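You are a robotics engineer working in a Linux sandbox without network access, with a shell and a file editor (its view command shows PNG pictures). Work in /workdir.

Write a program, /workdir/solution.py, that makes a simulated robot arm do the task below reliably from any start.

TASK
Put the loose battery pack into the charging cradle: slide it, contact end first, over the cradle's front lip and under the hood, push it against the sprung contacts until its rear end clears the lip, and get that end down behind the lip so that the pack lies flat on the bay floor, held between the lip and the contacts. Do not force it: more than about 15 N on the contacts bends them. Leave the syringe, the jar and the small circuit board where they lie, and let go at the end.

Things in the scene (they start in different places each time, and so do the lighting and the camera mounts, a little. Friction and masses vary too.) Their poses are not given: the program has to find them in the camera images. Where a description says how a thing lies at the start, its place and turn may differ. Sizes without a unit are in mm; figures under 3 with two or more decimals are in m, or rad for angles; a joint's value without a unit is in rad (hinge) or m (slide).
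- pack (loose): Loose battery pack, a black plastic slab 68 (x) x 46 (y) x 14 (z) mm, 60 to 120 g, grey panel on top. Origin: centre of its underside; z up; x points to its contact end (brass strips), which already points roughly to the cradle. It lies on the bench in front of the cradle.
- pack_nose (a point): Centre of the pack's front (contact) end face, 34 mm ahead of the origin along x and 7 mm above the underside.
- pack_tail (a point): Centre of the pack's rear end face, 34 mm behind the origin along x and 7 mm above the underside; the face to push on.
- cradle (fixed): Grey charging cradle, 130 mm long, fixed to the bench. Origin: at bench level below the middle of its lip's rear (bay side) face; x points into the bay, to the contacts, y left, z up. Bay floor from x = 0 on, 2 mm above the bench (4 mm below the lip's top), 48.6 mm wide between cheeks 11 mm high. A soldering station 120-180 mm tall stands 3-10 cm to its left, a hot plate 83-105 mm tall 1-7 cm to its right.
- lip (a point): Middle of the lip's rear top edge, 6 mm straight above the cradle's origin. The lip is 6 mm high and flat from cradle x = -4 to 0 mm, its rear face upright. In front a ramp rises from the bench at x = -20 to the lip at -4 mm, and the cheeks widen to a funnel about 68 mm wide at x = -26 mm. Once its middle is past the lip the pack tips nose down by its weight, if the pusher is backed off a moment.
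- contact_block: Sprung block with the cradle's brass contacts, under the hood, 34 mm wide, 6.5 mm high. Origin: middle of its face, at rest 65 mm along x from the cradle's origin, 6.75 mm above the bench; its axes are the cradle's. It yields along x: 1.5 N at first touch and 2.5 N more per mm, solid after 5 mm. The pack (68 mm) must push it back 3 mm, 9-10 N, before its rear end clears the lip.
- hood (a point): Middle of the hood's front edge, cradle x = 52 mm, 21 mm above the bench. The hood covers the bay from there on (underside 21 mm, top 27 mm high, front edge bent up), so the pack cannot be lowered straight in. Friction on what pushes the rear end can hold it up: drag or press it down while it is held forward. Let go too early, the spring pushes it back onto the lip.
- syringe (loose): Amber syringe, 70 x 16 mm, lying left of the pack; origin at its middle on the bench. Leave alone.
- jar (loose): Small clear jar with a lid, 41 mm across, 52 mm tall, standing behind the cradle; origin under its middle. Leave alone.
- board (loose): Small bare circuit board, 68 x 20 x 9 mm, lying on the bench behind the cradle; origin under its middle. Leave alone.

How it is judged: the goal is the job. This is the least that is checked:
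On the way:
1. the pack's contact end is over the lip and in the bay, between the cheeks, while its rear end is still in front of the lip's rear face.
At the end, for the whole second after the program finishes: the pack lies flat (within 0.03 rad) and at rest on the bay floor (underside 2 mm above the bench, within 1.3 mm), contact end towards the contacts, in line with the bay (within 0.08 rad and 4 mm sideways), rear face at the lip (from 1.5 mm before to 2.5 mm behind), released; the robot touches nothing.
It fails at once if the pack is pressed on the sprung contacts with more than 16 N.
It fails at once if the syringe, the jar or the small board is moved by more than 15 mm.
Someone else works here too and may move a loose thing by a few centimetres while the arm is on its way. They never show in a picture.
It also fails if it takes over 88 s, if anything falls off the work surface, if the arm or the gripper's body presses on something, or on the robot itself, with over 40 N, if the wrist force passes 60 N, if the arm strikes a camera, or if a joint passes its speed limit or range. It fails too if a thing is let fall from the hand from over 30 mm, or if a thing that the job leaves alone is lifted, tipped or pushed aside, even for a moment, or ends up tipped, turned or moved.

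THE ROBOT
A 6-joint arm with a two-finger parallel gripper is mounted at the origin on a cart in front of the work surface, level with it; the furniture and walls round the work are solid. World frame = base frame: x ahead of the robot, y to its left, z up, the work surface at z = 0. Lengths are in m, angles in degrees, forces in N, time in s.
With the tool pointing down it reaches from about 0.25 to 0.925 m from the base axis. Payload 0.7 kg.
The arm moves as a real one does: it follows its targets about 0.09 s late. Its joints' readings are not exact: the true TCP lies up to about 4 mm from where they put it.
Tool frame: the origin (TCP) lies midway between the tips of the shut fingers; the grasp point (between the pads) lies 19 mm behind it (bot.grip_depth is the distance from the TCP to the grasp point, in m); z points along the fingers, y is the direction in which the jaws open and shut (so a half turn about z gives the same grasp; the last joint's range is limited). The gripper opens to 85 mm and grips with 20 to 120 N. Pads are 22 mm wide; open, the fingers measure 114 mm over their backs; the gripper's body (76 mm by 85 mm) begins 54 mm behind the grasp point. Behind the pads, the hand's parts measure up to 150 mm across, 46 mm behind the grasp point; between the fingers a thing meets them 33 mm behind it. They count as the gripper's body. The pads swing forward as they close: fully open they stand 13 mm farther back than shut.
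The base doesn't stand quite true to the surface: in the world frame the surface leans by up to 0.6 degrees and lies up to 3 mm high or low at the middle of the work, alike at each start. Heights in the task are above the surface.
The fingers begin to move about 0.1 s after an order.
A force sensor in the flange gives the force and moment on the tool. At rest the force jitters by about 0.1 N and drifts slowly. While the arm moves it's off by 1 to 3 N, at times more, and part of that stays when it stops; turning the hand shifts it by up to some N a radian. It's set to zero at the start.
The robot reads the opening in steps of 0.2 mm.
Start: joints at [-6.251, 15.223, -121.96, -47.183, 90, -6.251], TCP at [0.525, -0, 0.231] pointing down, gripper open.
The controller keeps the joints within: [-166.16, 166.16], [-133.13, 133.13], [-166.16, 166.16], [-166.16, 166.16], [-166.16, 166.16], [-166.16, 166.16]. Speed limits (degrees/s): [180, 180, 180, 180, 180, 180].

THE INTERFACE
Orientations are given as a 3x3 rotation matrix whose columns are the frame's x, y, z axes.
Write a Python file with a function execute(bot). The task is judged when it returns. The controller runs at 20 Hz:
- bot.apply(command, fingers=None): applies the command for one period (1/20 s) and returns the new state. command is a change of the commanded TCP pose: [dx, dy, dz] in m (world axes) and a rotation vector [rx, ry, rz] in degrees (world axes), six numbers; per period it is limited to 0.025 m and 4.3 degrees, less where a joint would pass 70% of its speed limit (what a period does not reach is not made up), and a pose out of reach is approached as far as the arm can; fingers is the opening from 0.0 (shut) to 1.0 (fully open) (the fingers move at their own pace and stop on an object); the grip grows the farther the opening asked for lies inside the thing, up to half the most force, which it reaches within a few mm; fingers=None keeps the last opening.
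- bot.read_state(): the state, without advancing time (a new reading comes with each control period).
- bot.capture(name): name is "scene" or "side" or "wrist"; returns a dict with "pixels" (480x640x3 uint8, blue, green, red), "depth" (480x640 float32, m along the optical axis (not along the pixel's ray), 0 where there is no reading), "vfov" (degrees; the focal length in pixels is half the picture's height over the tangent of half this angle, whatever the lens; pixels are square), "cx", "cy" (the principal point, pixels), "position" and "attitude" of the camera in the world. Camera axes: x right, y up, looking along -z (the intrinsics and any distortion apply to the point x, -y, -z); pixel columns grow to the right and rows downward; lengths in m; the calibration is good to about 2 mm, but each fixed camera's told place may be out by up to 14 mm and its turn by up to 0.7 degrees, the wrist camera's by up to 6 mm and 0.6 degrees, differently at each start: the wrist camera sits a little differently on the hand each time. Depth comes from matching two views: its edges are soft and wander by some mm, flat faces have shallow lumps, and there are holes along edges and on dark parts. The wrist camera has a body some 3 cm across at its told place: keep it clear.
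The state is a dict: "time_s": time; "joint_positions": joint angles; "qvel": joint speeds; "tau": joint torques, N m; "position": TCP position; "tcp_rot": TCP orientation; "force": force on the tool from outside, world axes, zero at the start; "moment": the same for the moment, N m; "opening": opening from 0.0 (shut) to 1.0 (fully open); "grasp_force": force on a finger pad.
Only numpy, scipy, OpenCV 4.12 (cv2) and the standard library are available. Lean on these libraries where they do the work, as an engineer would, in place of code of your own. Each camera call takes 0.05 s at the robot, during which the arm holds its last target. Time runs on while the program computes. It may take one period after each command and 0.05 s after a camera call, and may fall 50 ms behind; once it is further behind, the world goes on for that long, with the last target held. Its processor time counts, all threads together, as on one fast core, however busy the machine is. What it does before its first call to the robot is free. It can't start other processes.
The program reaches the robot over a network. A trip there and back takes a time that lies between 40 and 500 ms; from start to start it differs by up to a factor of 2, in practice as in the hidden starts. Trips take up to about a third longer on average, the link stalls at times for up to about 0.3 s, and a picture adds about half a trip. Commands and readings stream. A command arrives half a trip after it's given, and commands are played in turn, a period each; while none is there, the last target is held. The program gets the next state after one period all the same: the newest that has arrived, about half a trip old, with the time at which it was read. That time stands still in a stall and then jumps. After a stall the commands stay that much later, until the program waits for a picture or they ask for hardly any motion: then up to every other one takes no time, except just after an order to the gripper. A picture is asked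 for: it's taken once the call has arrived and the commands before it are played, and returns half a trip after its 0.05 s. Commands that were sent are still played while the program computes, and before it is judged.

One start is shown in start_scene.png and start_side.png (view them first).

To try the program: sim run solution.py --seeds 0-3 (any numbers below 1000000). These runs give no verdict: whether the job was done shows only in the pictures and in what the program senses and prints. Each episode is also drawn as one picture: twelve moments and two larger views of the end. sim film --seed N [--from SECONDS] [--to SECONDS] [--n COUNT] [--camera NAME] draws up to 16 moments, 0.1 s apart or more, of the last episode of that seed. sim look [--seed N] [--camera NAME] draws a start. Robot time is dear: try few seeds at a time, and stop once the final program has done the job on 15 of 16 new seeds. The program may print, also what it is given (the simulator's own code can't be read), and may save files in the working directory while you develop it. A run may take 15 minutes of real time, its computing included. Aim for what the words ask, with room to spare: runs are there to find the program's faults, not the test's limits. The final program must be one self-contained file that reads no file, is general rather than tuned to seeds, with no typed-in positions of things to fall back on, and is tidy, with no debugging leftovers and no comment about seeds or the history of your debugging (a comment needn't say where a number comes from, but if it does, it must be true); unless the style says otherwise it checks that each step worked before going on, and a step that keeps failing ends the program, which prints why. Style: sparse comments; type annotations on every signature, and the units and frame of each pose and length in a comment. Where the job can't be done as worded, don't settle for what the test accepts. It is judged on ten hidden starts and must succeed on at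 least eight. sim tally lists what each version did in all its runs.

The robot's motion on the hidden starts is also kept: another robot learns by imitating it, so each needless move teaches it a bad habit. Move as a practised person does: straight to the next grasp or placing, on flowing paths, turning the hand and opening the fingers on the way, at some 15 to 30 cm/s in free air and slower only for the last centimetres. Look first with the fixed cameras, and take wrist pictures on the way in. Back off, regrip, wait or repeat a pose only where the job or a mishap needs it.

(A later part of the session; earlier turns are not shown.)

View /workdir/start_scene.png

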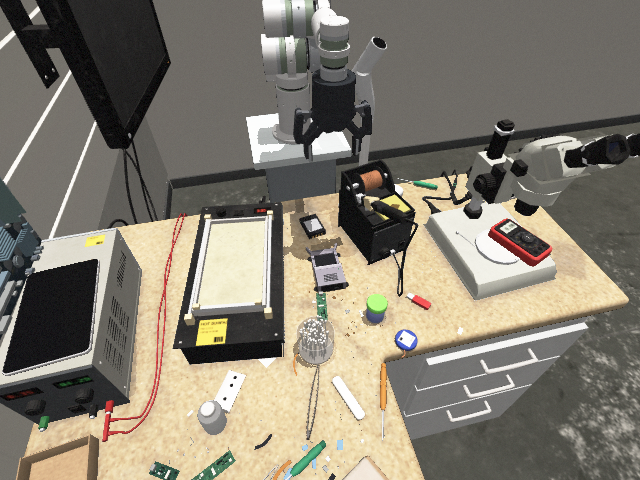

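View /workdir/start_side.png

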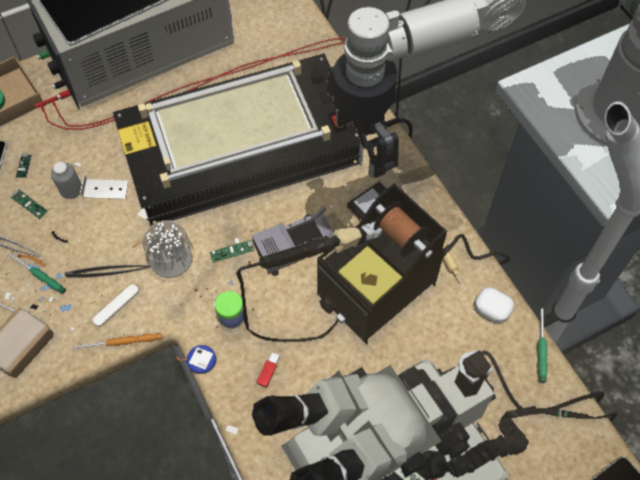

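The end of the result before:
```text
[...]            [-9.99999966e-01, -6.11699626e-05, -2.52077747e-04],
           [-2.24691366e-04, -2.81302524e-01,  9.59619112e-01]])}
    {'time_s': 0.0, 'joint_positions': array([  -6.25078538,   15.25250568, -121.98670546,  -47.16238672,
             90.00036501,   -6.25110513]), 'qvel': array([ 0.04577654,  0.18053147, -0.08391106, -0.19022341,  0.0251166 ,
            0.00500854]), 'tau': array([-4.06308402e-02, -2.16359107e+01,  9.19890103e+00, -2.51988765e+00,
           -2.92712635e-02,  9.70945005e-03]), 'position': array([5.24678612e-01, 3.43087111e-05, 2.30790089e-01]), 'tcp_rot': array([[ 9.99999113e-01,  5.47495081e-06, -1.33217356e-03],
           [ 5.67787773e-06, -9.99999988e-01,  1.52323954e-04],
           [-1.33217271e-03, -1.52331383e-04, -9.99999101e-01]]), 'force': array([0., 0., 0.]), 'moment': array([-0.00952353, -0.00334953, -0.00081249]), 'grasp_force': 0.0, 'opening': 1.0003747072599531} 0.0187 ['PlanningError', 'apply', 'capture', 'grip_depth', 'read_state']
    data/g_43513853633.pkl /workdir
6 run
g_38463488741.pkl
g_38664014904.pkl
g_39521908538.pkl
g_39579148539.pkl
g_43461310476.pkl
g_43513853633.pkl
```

```bash
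cd /workdir/data; mv g_38664014904.pkl s0.pkl; mv g_38463488741.pkl s1.pkl; mv g_39579148539.pkl s2.pkl; mv g_39521908538.pkl s3.pkl; mv g_43461310476.pkl s4.pkl; mv g_43513853633.pkl s5.pkl; cd ..
cat > dev/util.py <<'E'
import numpy as np, cv2, pickle
def cloud(c):
    h,w=c['depth'].shape; f=h/2/np.tan(np.radians(c['vfov'])/2)
    u,v=np.meshgrid(np.arange(w),np.arange(h)); d=c['depth']
    p=np.stack([(u-c['cx'])/f*d,-(v-c['cy'])/f*d,-d],-1)
    return p@c['attitude'].T+c['position']
def hcol(z,valid,lo=-.005,hi=.035):
    im=cv2.applyColorMap(np.clip((z-lo)/(hi-lo)*255,0,255).astype(np.uint8),cv2.COLORMAP_TURBO); im[~valid]=0; return im
E
cat > dev/v1.py <<'E'
from util import *
rows=[]
for s in range(6):
    d=pickle.load(open(f'data/s{s}.pkl','rb')); c=d['wrist']; P=cloud(c)
    rows.append(np.hstack([c['pixels'],hcol(P[...,2],c['depth']>0)]))
cv2.imwrite('pics/a.png',np.vstack(rows[:3]));cv2.imwrite('pics/b.png',np.vstack(rows[3:]))
rows=[]
for s in range(2):
  d=pickle.load(open(f'data/s{s}.pkl','rb'))
  for n in ('scene','side'):
    c=d[n]; P=cloud(c)
    rows.append(np.hstack([c['pixels'],hcol(P[...,2],c['depth']>0,-.02,.05)]))
cv2.imwrite('pics/c.png',np.vstack(rows[:3]))
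E
python3 dev/v1.py
```

View /workdir/pics/a.png

View /workdir/pics/b.png

View /workdir/pics/c.png

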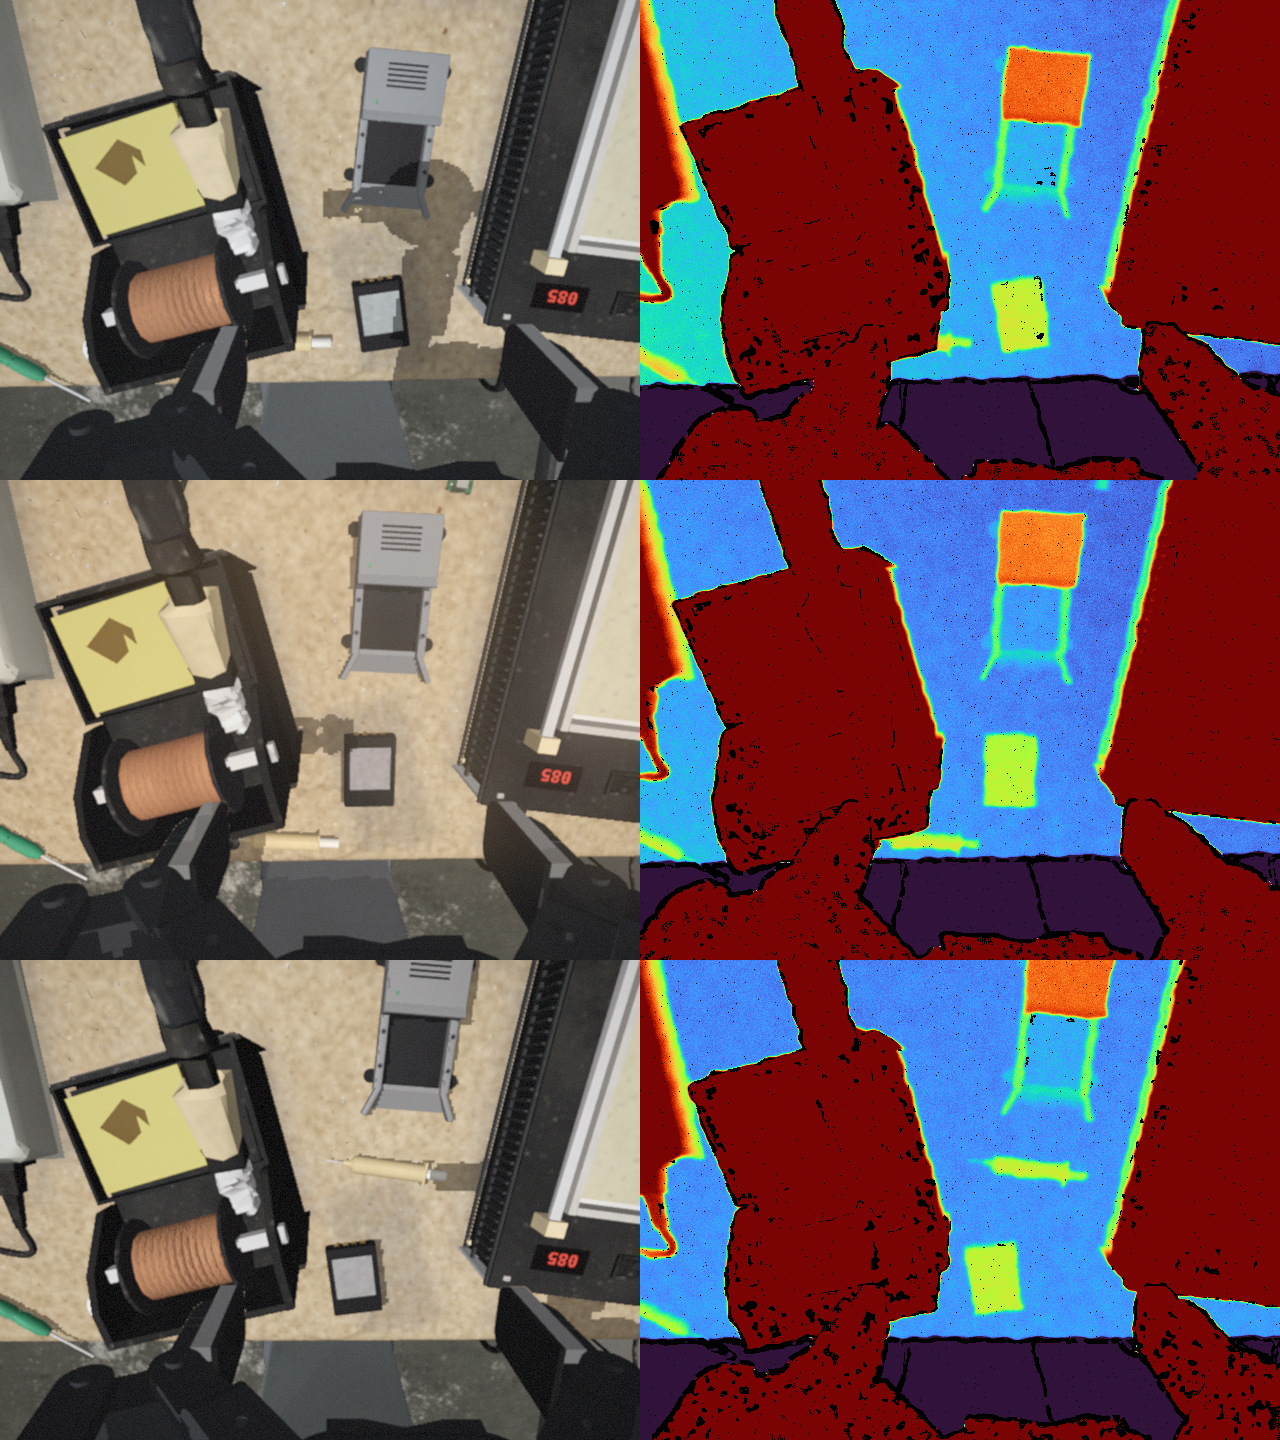

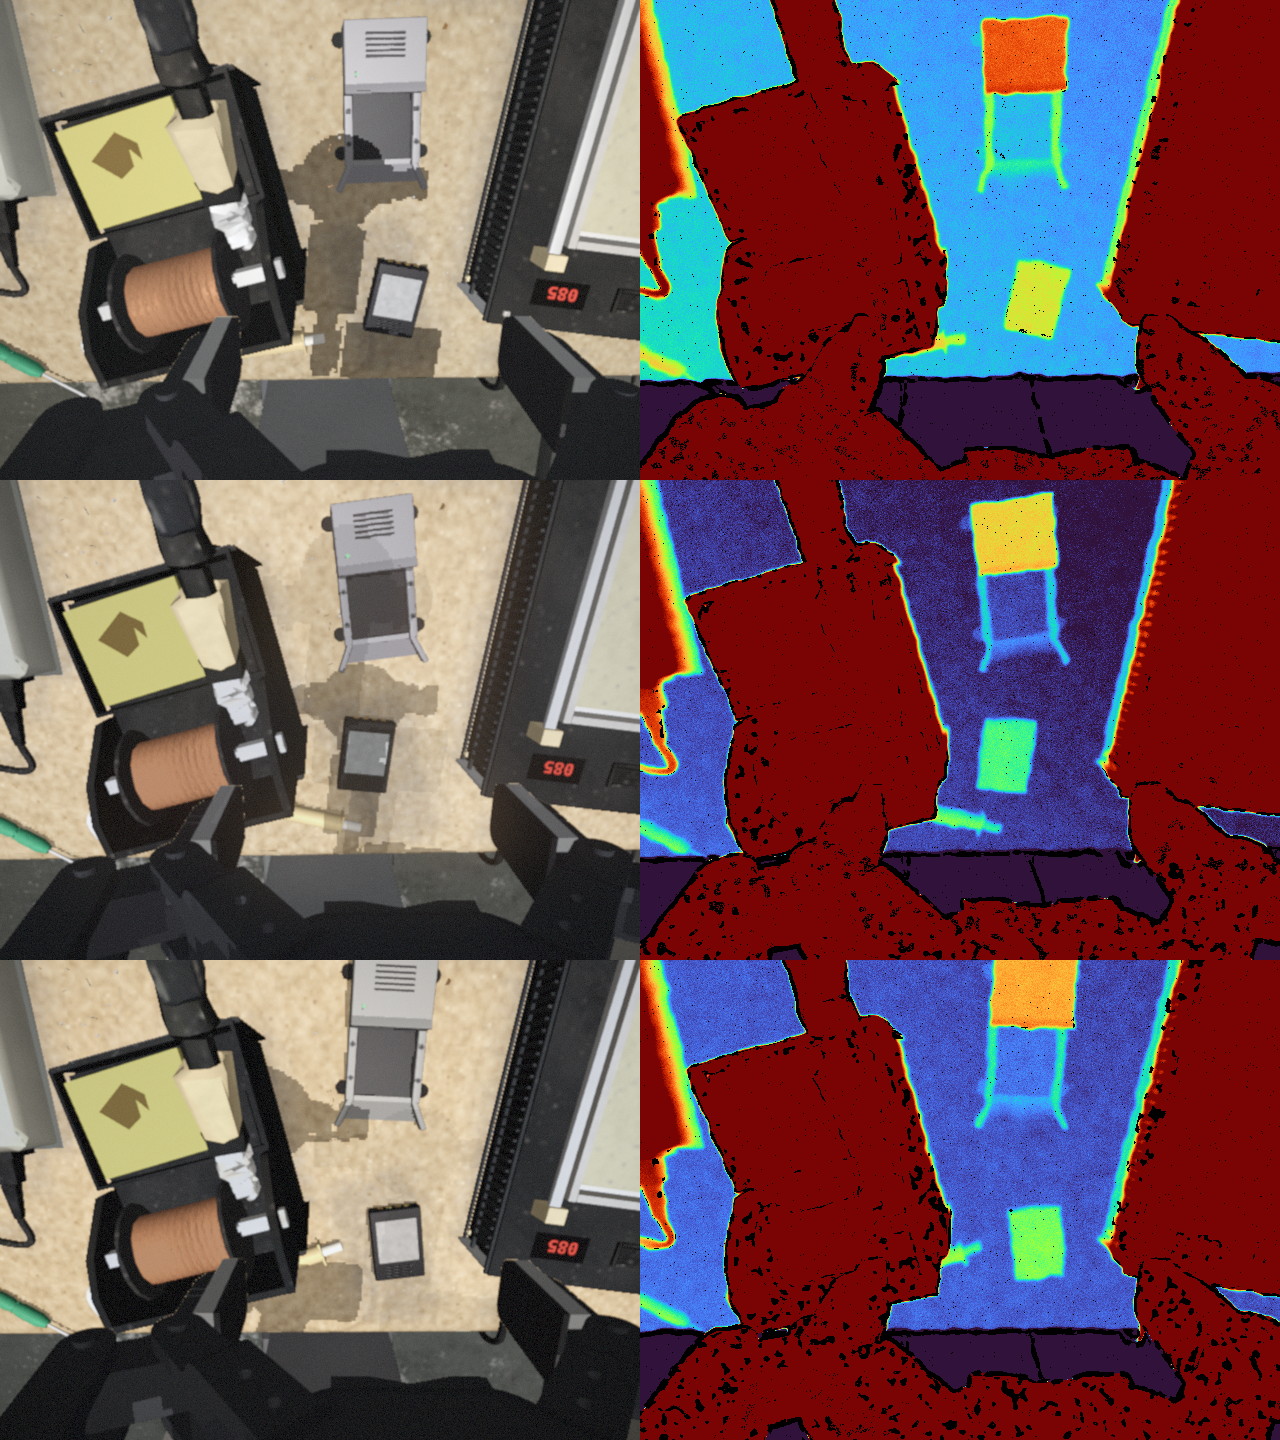

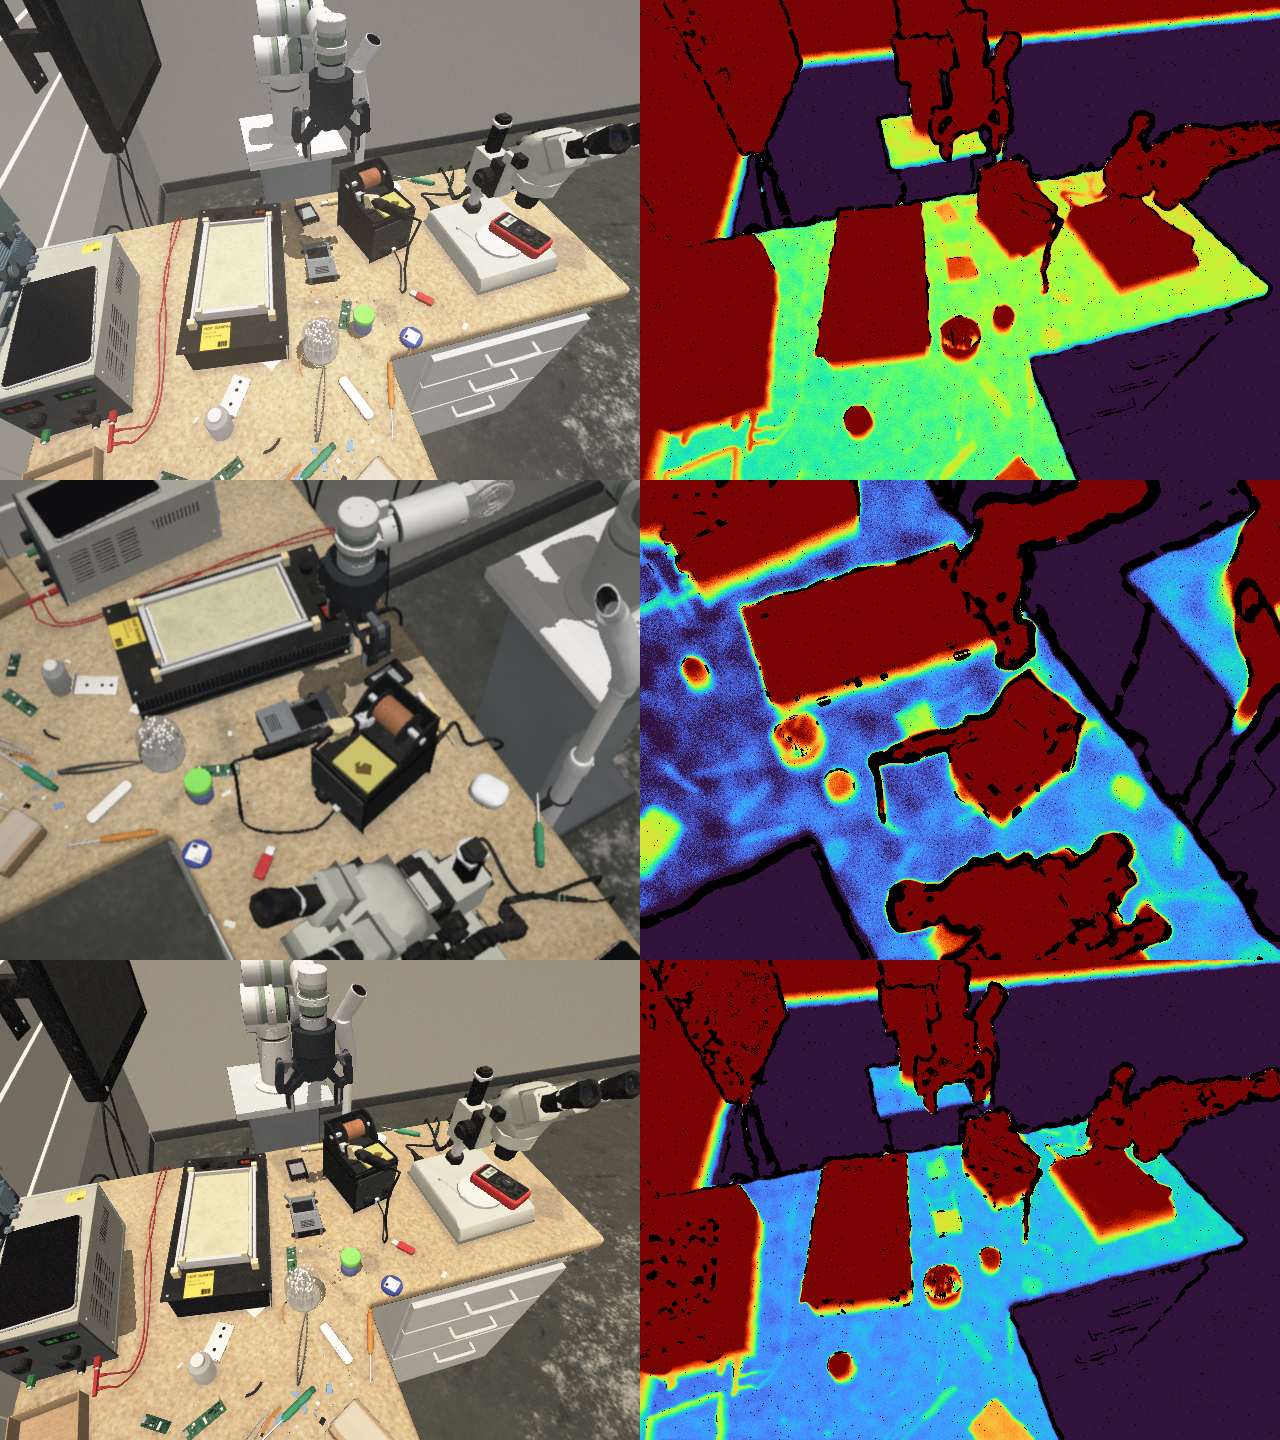

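```bash
cd /workdir; cat > dev/v2.py <<'E'
from util import *
import matplotlib
E
python3 -c "import matplotlib; print(matplotlib.__version__)"
cat > dev/v2.py <<'E'
from util import *
def top(P,valid,res=.001,x0=.36,x1=.80,y0=-.2,y1=.2):
    p=P[valid]; H=np.full((int((x1-x0)/res),int((y1-y0)/res)),-1.)
    r=((x1-p[:,0])/res).astype(int); c=((y1-p[:,1])/res).astype(int)
    k=(r>=0)&(r<H.shape[0])&(c>=0)&(c<H.shape[1])&(p[:,2]<.2)
    np.maximum.at(H,(r[k],c[k]),p[k,2]); return H
ims=[]
for s in range(6):
    d=pickle.load(open(f'data/s{s}.pkl','rb')); c=d['wrist']; P=cloud(c)
    H=top(P,c['depth']>0)
    im=hcol(H,H>-.05,-.01,.15)
    for y in np.arange(-.2,.2,.05): cv2.line(im,(int((.2-y)*1000),0),(int((.2-y)*1000),440),(255,255,255),1)
    for x in np.arange(.4,.8,.05): cv2.line(im,(0,int((.8-x)*1000)),(400,int((.8-x)*1000)),(255,255,255),1); cv2.putText(im,'%.2f'%x,(0,int((.8-x)*1000)),0,.4,(255,255,255))
    ims.append(im)
cv2.imwrite('pics/a.png',cv2.resize(np.vstack([np.hstack(ims[:3]),np.hstack(ims[3:])]),None,fx=1.4,fy=1.4))
E
python3 dev/v2.py
```

View /workdir/pics/a.png

```text
Traceback (most recent call last):
  File "<string>", line 1, in <module>
    import matplotlib; print(matplotlib.__version__)
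    ^^^^^^^^^^^^^^^^^
ModuleNotFoundError: No module named 'matplotlib'
```

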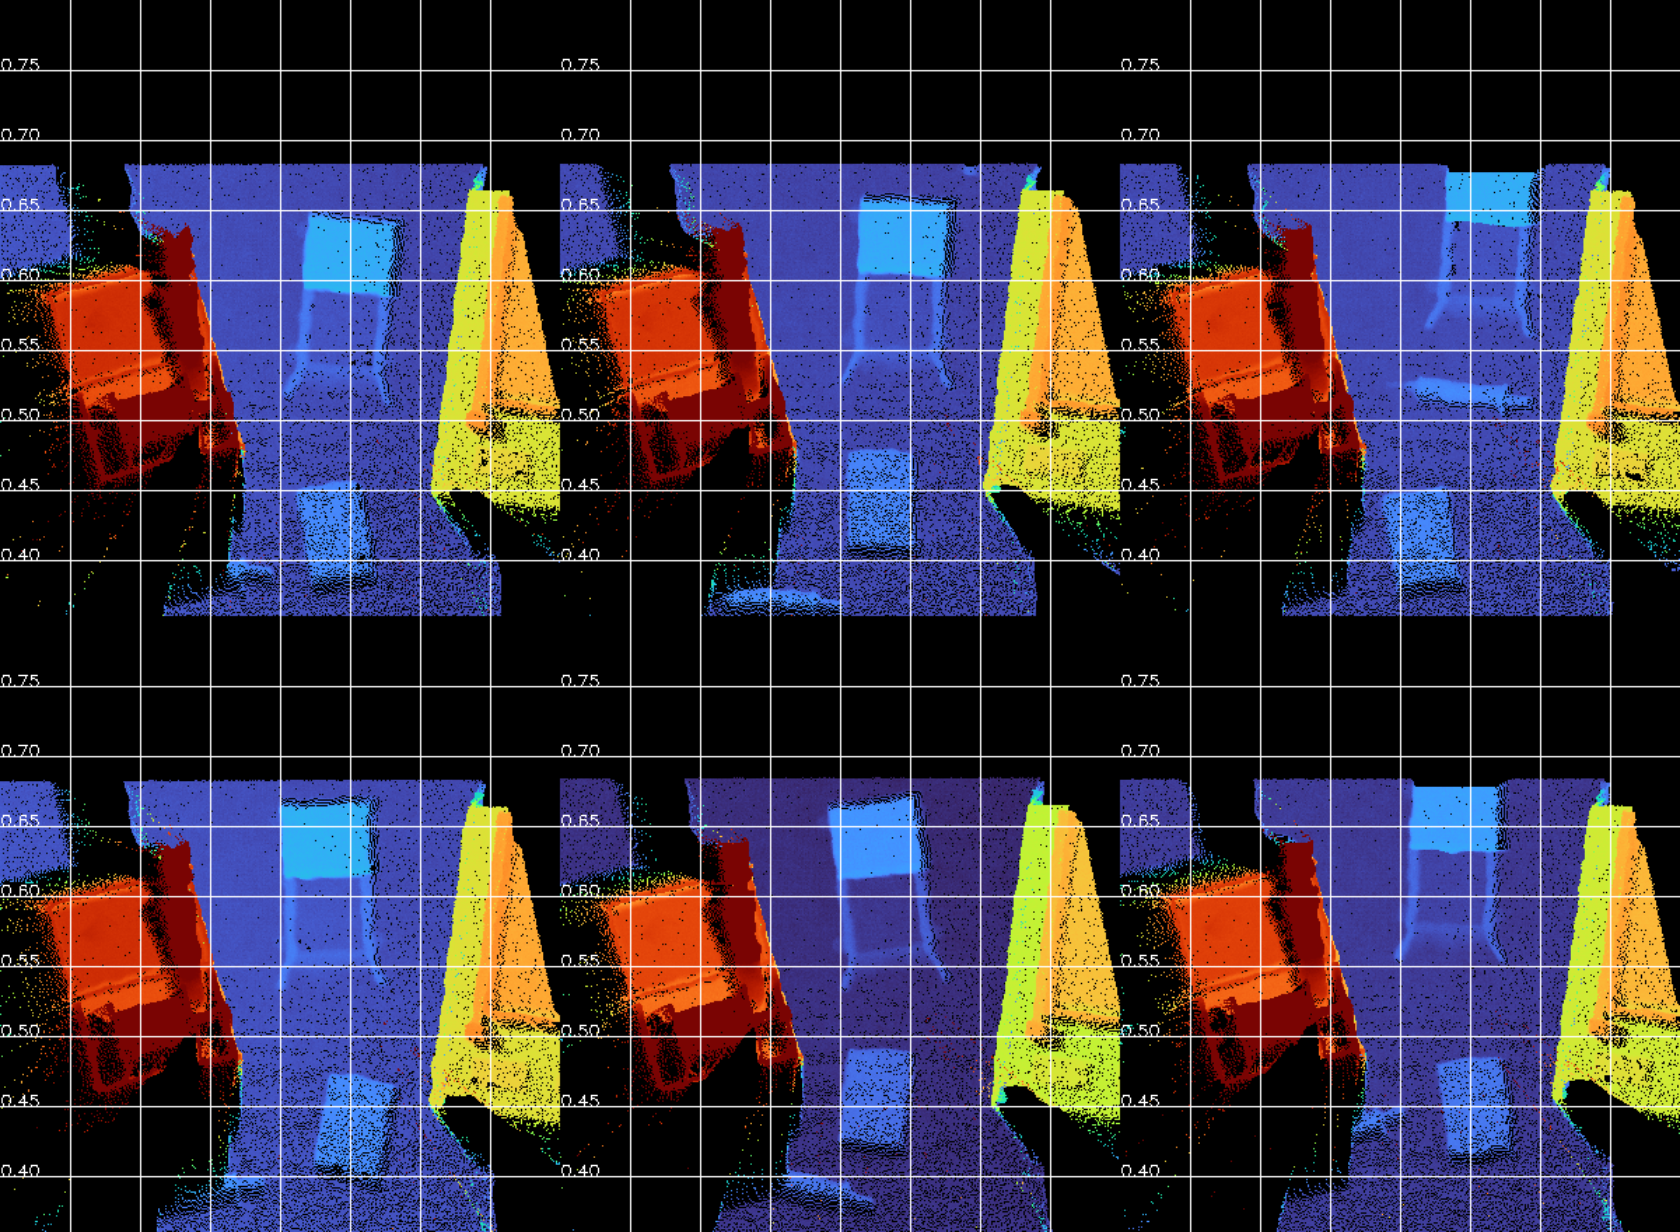

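```bash
cd /workdir; for s in $(seq 6 35); do p=$(sim look --seed $s --camera wrist | awk '{print $2}'); mv $p data/look_$s.png; done
python3 - <<'E'
import cv2,numpy as np
ims=[cv2.imread(f'data/look_{s}.png')[0:400,250:520] for s in range(6,36)]
for s,i in enumerate(ims): cv2.putText(i,str(s+6),(5,20),0,.7,(0,0,255),2)
cv2.imwrite('pics/a.png',np.vstack([np.hstack(ims[i:i+6]) for i in range(0,18,6)]))
cv2.imwrite('pics/b.png',np.vstack([np.hstack(ims[i:i+6]) for i in range(18,30,6)]))
E
cat > dev/v3.py <<'E'
from util import *
ims=[]
for s in range(6):
    d=pickle.load(open(f'data/s{s}.pkl','rb')); c=d['wrist']; P=cloud(c); st=d['state']
    T=(P[c['depth']>0]-st['position'])@st['tcp_rot']*1000
    T=T[(T[:,2]<10)&(np.abs(T[:,0])<45)&(np.abs(T[:,1])<80)]
    im=np.zeros((400,1000,3),np.uint8)
    for a,off,sc in((1,320,4),(0,820,4)):
        u=(T[:,a]*sc+off).astype(int); v=(T[:,2]*sc+380).astype(int); k=(v>=0)&(v<400)&(u>=0)&(u<1000)
        im[v[k],u[k]]=np.where(T[k,1:2]>0,(255,200,0),(0,200,255))
    for y in(-42.5,42.5,0): cv2.line(im,(int(320+4*y),0),(int(320+4*y),400),(90,90,90))
    for y in(-11,11): cv2.line(im,(int(820+4*y),0),(int(820+4*y),400),(90,90,90))
    cv2.line(im,(0,380-54),(1000,380-54),(90,90,90))
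    ims.append(im)
cv2.imwrite('pics/c.png',np.vstack([np.hstack(ims[i:i+2]) for i in (0,2,4)]))
E
python3 dev/v3.py
```

View /workdir/pics/a.png

View /workdir/pics/b.png

View /workdir/pics/c.png

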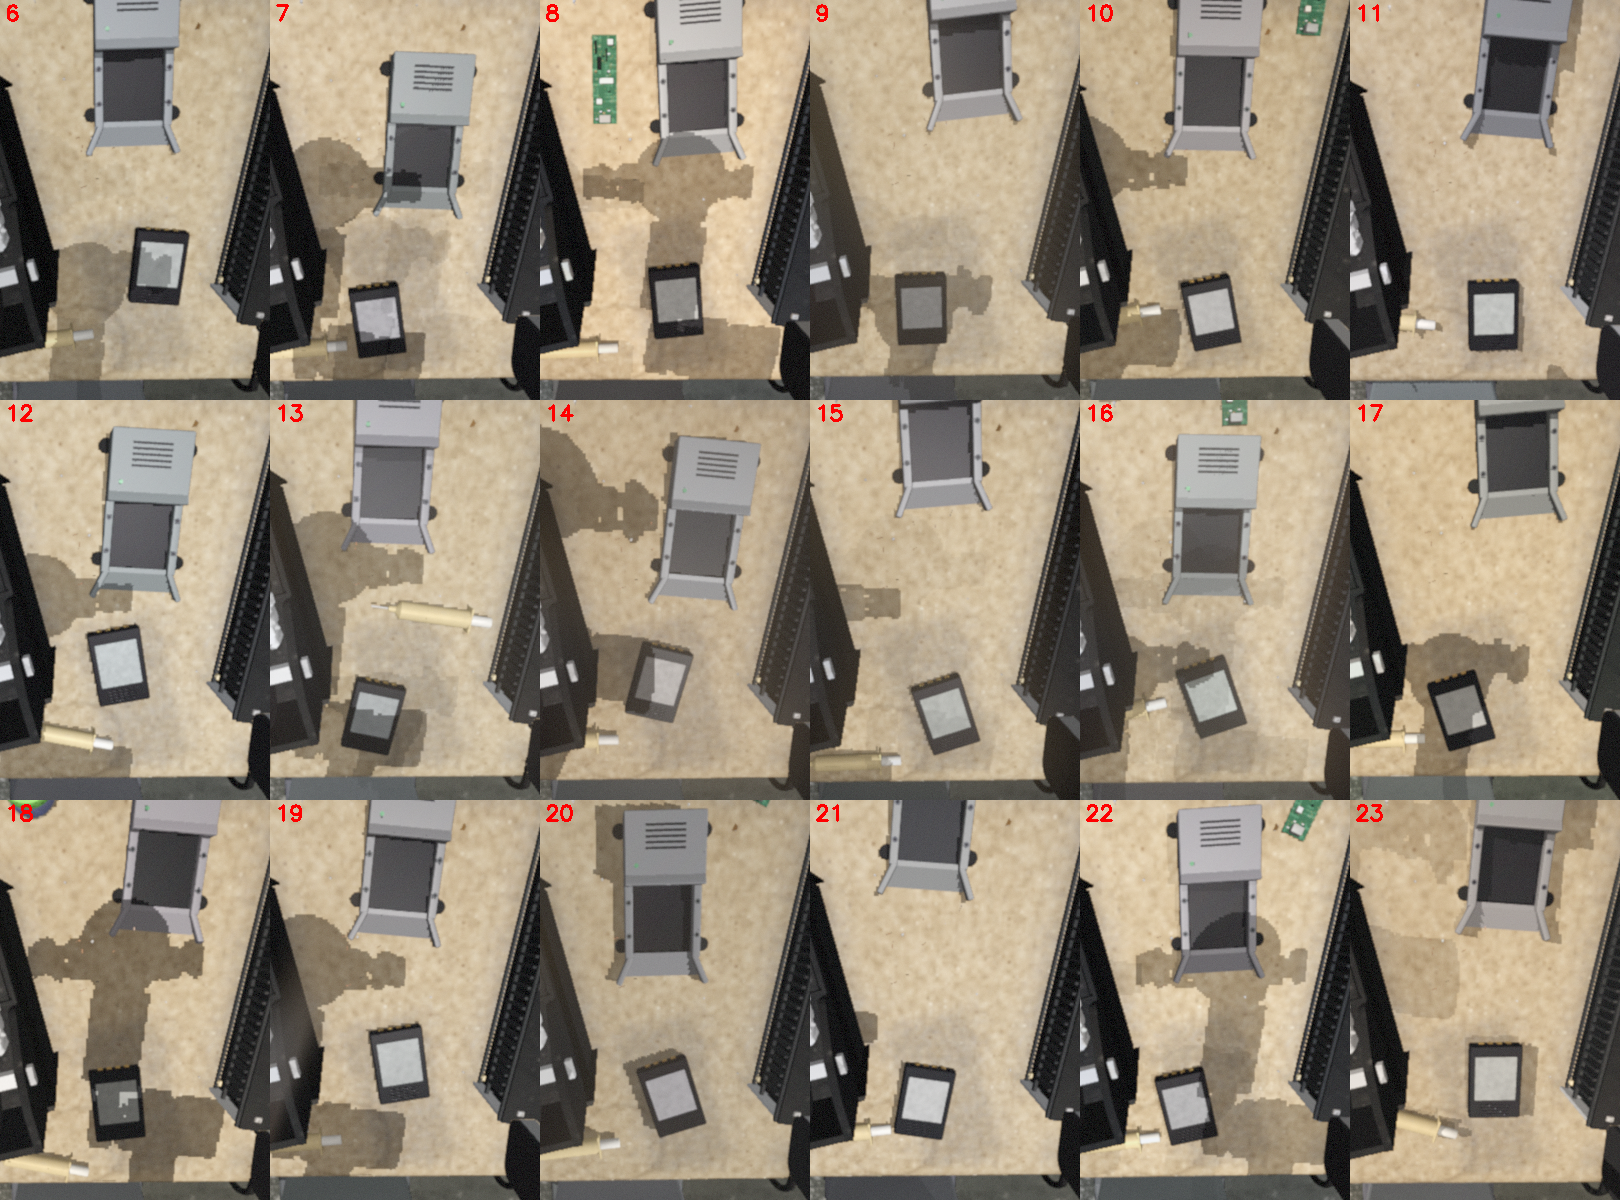

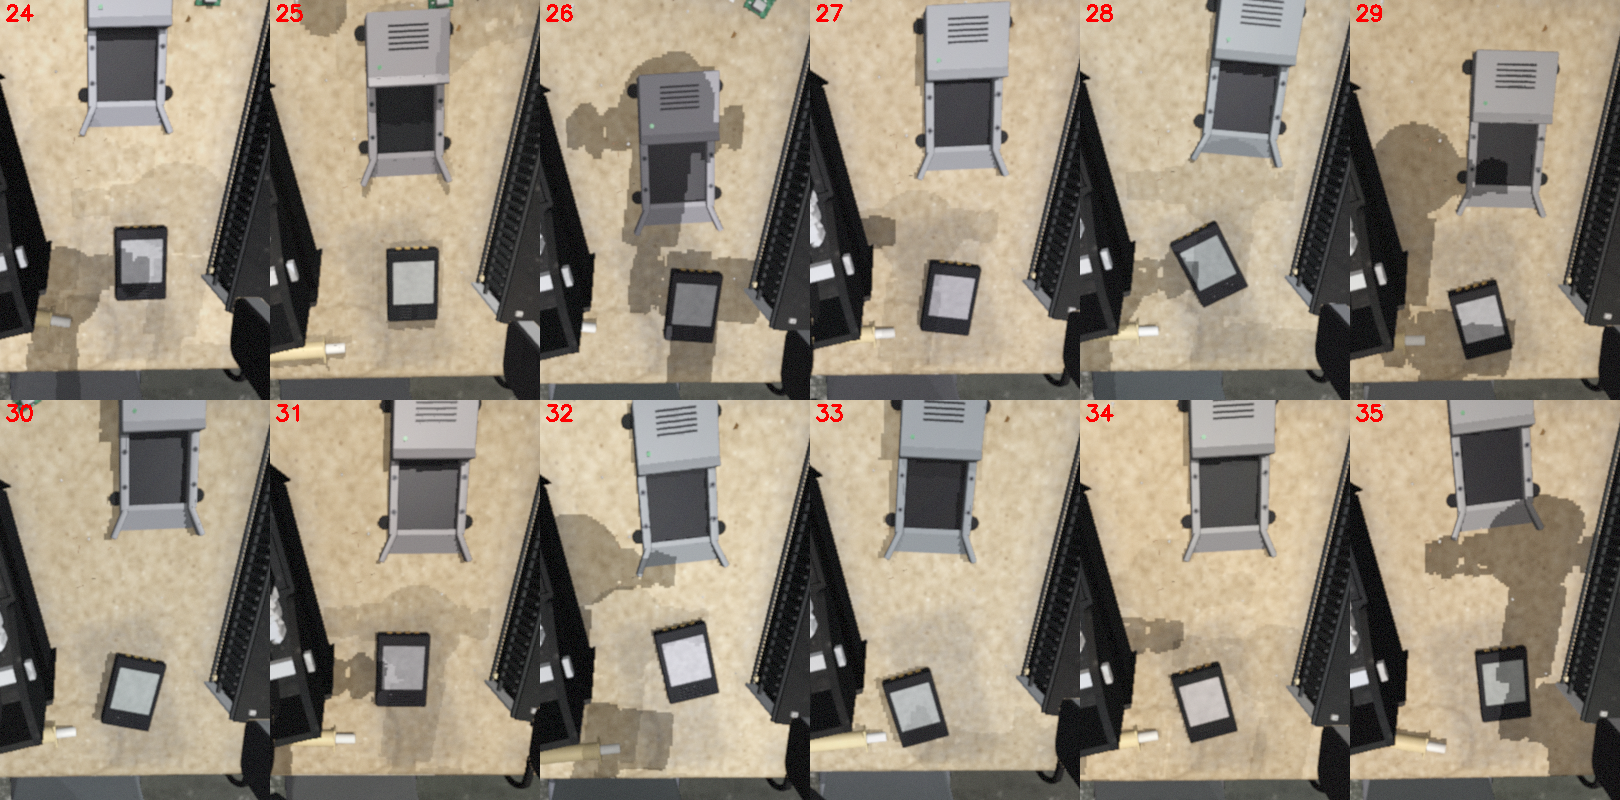

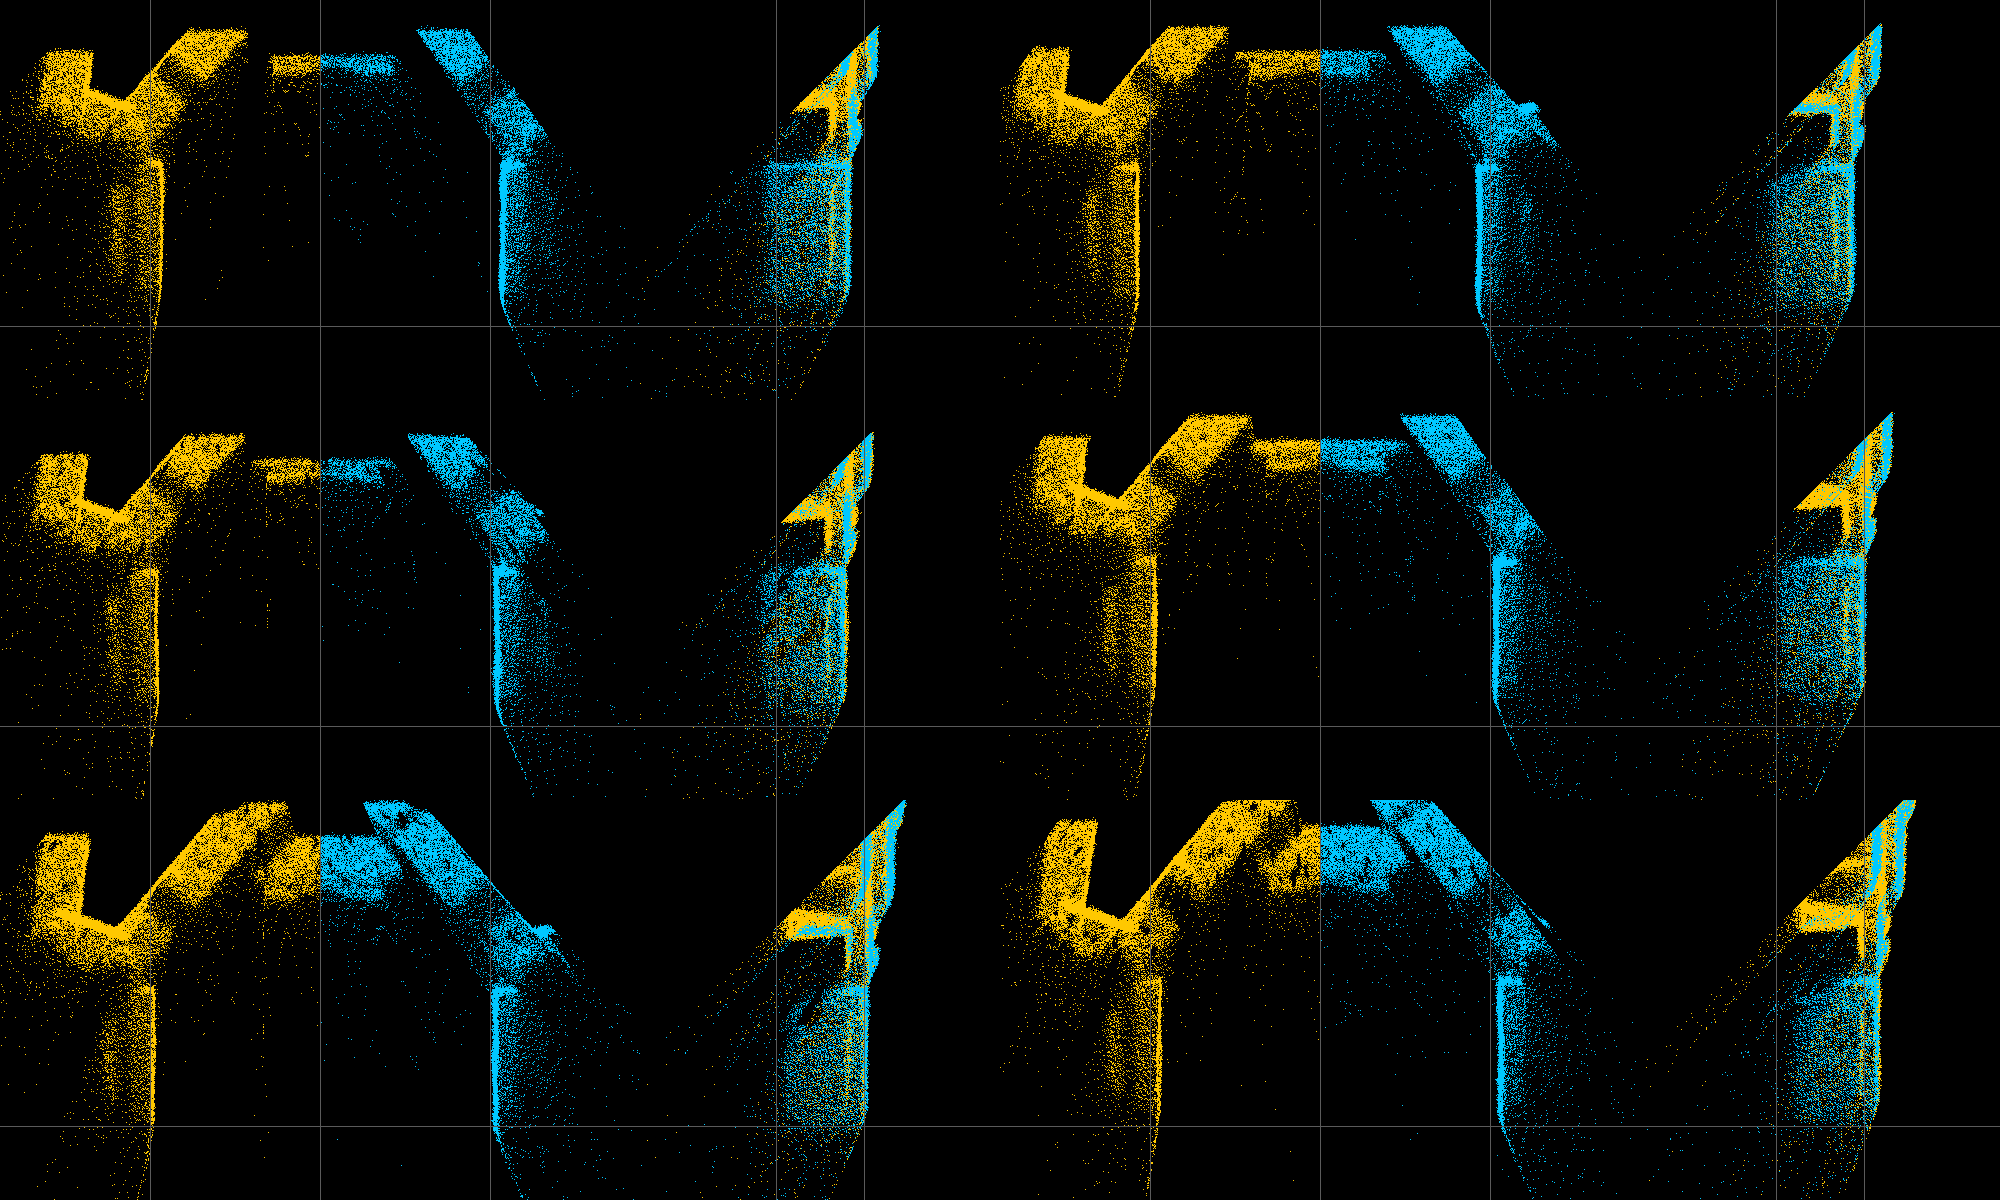

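```bash
cd /workdir; cat > dev/v4.py <<'E'
from util import *
def mode(v,w):
    h,e=np.histogram(v,np.arange(v.min(),v.max()+.25,.25)); h=np.convolve(h,np.ones(3),'same'); m=e[h.argmax()]+.125
    for _ in range(3): m=v[np.abs(v-m)<w].mean()
    return m,(np.abs(v-m)<w).sum()
ims=[]
for s in range(6):
    d=pickle.load(open(f'data/s{s}.pkl','rb')); c=d['wrist']; P=cloud(c); st=d['state']
    if s==0: print((c['position']-st['position'])@st['tcp_rot'], st['tcp_rot'].T@c['attitude'])
    T=(P[c['depth']>0]-st['position'])@st['tcp_rot']*1000
    out=[]
    for sg in(-1,1):
        Q=T[(np.abs(T[:,0])<20)&(np.abs(T[:,1]*sg-44)<12)&(T[:,2]>-62)&(T[:,2]<-20)]
        F=Q[Q[:,2]>-43]
        y,n=mode(F[:,1],.6); 
        dd=(Q[:,1]-y)*sg
        x,n2=mode(Q[(dd>1)&(dd<6)&(Q[:,2]>-43),0],.6)
        z,n3=mode(Q[(dd>1)&(dd<5)&(Q[:,0]<x-2)&(Q[:,2]<-42),2],.6)
        out+=[round(v,2) for v in(y,n,x,n2,z,n3)]
    print(s,*out,'| w',out[6]-out[0])
    ims.append(cv2.resize(cv2.convertScaleAbs(c['pixels'][290:480,150:640],alpha=2.2),None,fx=2,fy=2))
cv2.imwrite('pics/c.png',np.vstack([np.hstack(ims[i:i+2]) for i in (0,2,4)]))
E
python3 dev/v4.py
```

View /workdir/pics/c.png

```text
[ 0.07023272 -0.01486377 -0.14399194] [[-1.33938807e-04  9.59993319e-01  2.80022872e-01]
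 [ 9.99999988e-01  1.07972226e-04  1.08156128e-04]
 [ 7.35944673e-05  2.80022883e-01 -9.59993323e-01]]
0 -39.72 783 6.9 538 -54.11 34 45.73 1968 7.02 539 -53.62 214 | w 85.44999999999999
1 -45.73 1204 7.54 604 -53.41 36 39.84 2200 8.05 546 -52.95 157 | w 85.57
2 -40.84 1006 6.22 517 -52.03 42 44.3 1831 5.65 550 -52.77 124 | w 85.14
3 -41.4 900 10.55 547 -54.91 39 44.02 2036 10.58 459 -54.44 187 | w 85.42
4 -41.76 882 11.16 547 -47.79 16 43.83 2040 11.49 548 -47.62 97 | w 85.59
5 -40.23 835 14.44 558 -49.63 14 45.15 1939 14.14 572 -49.78 147 | w 85.38
```

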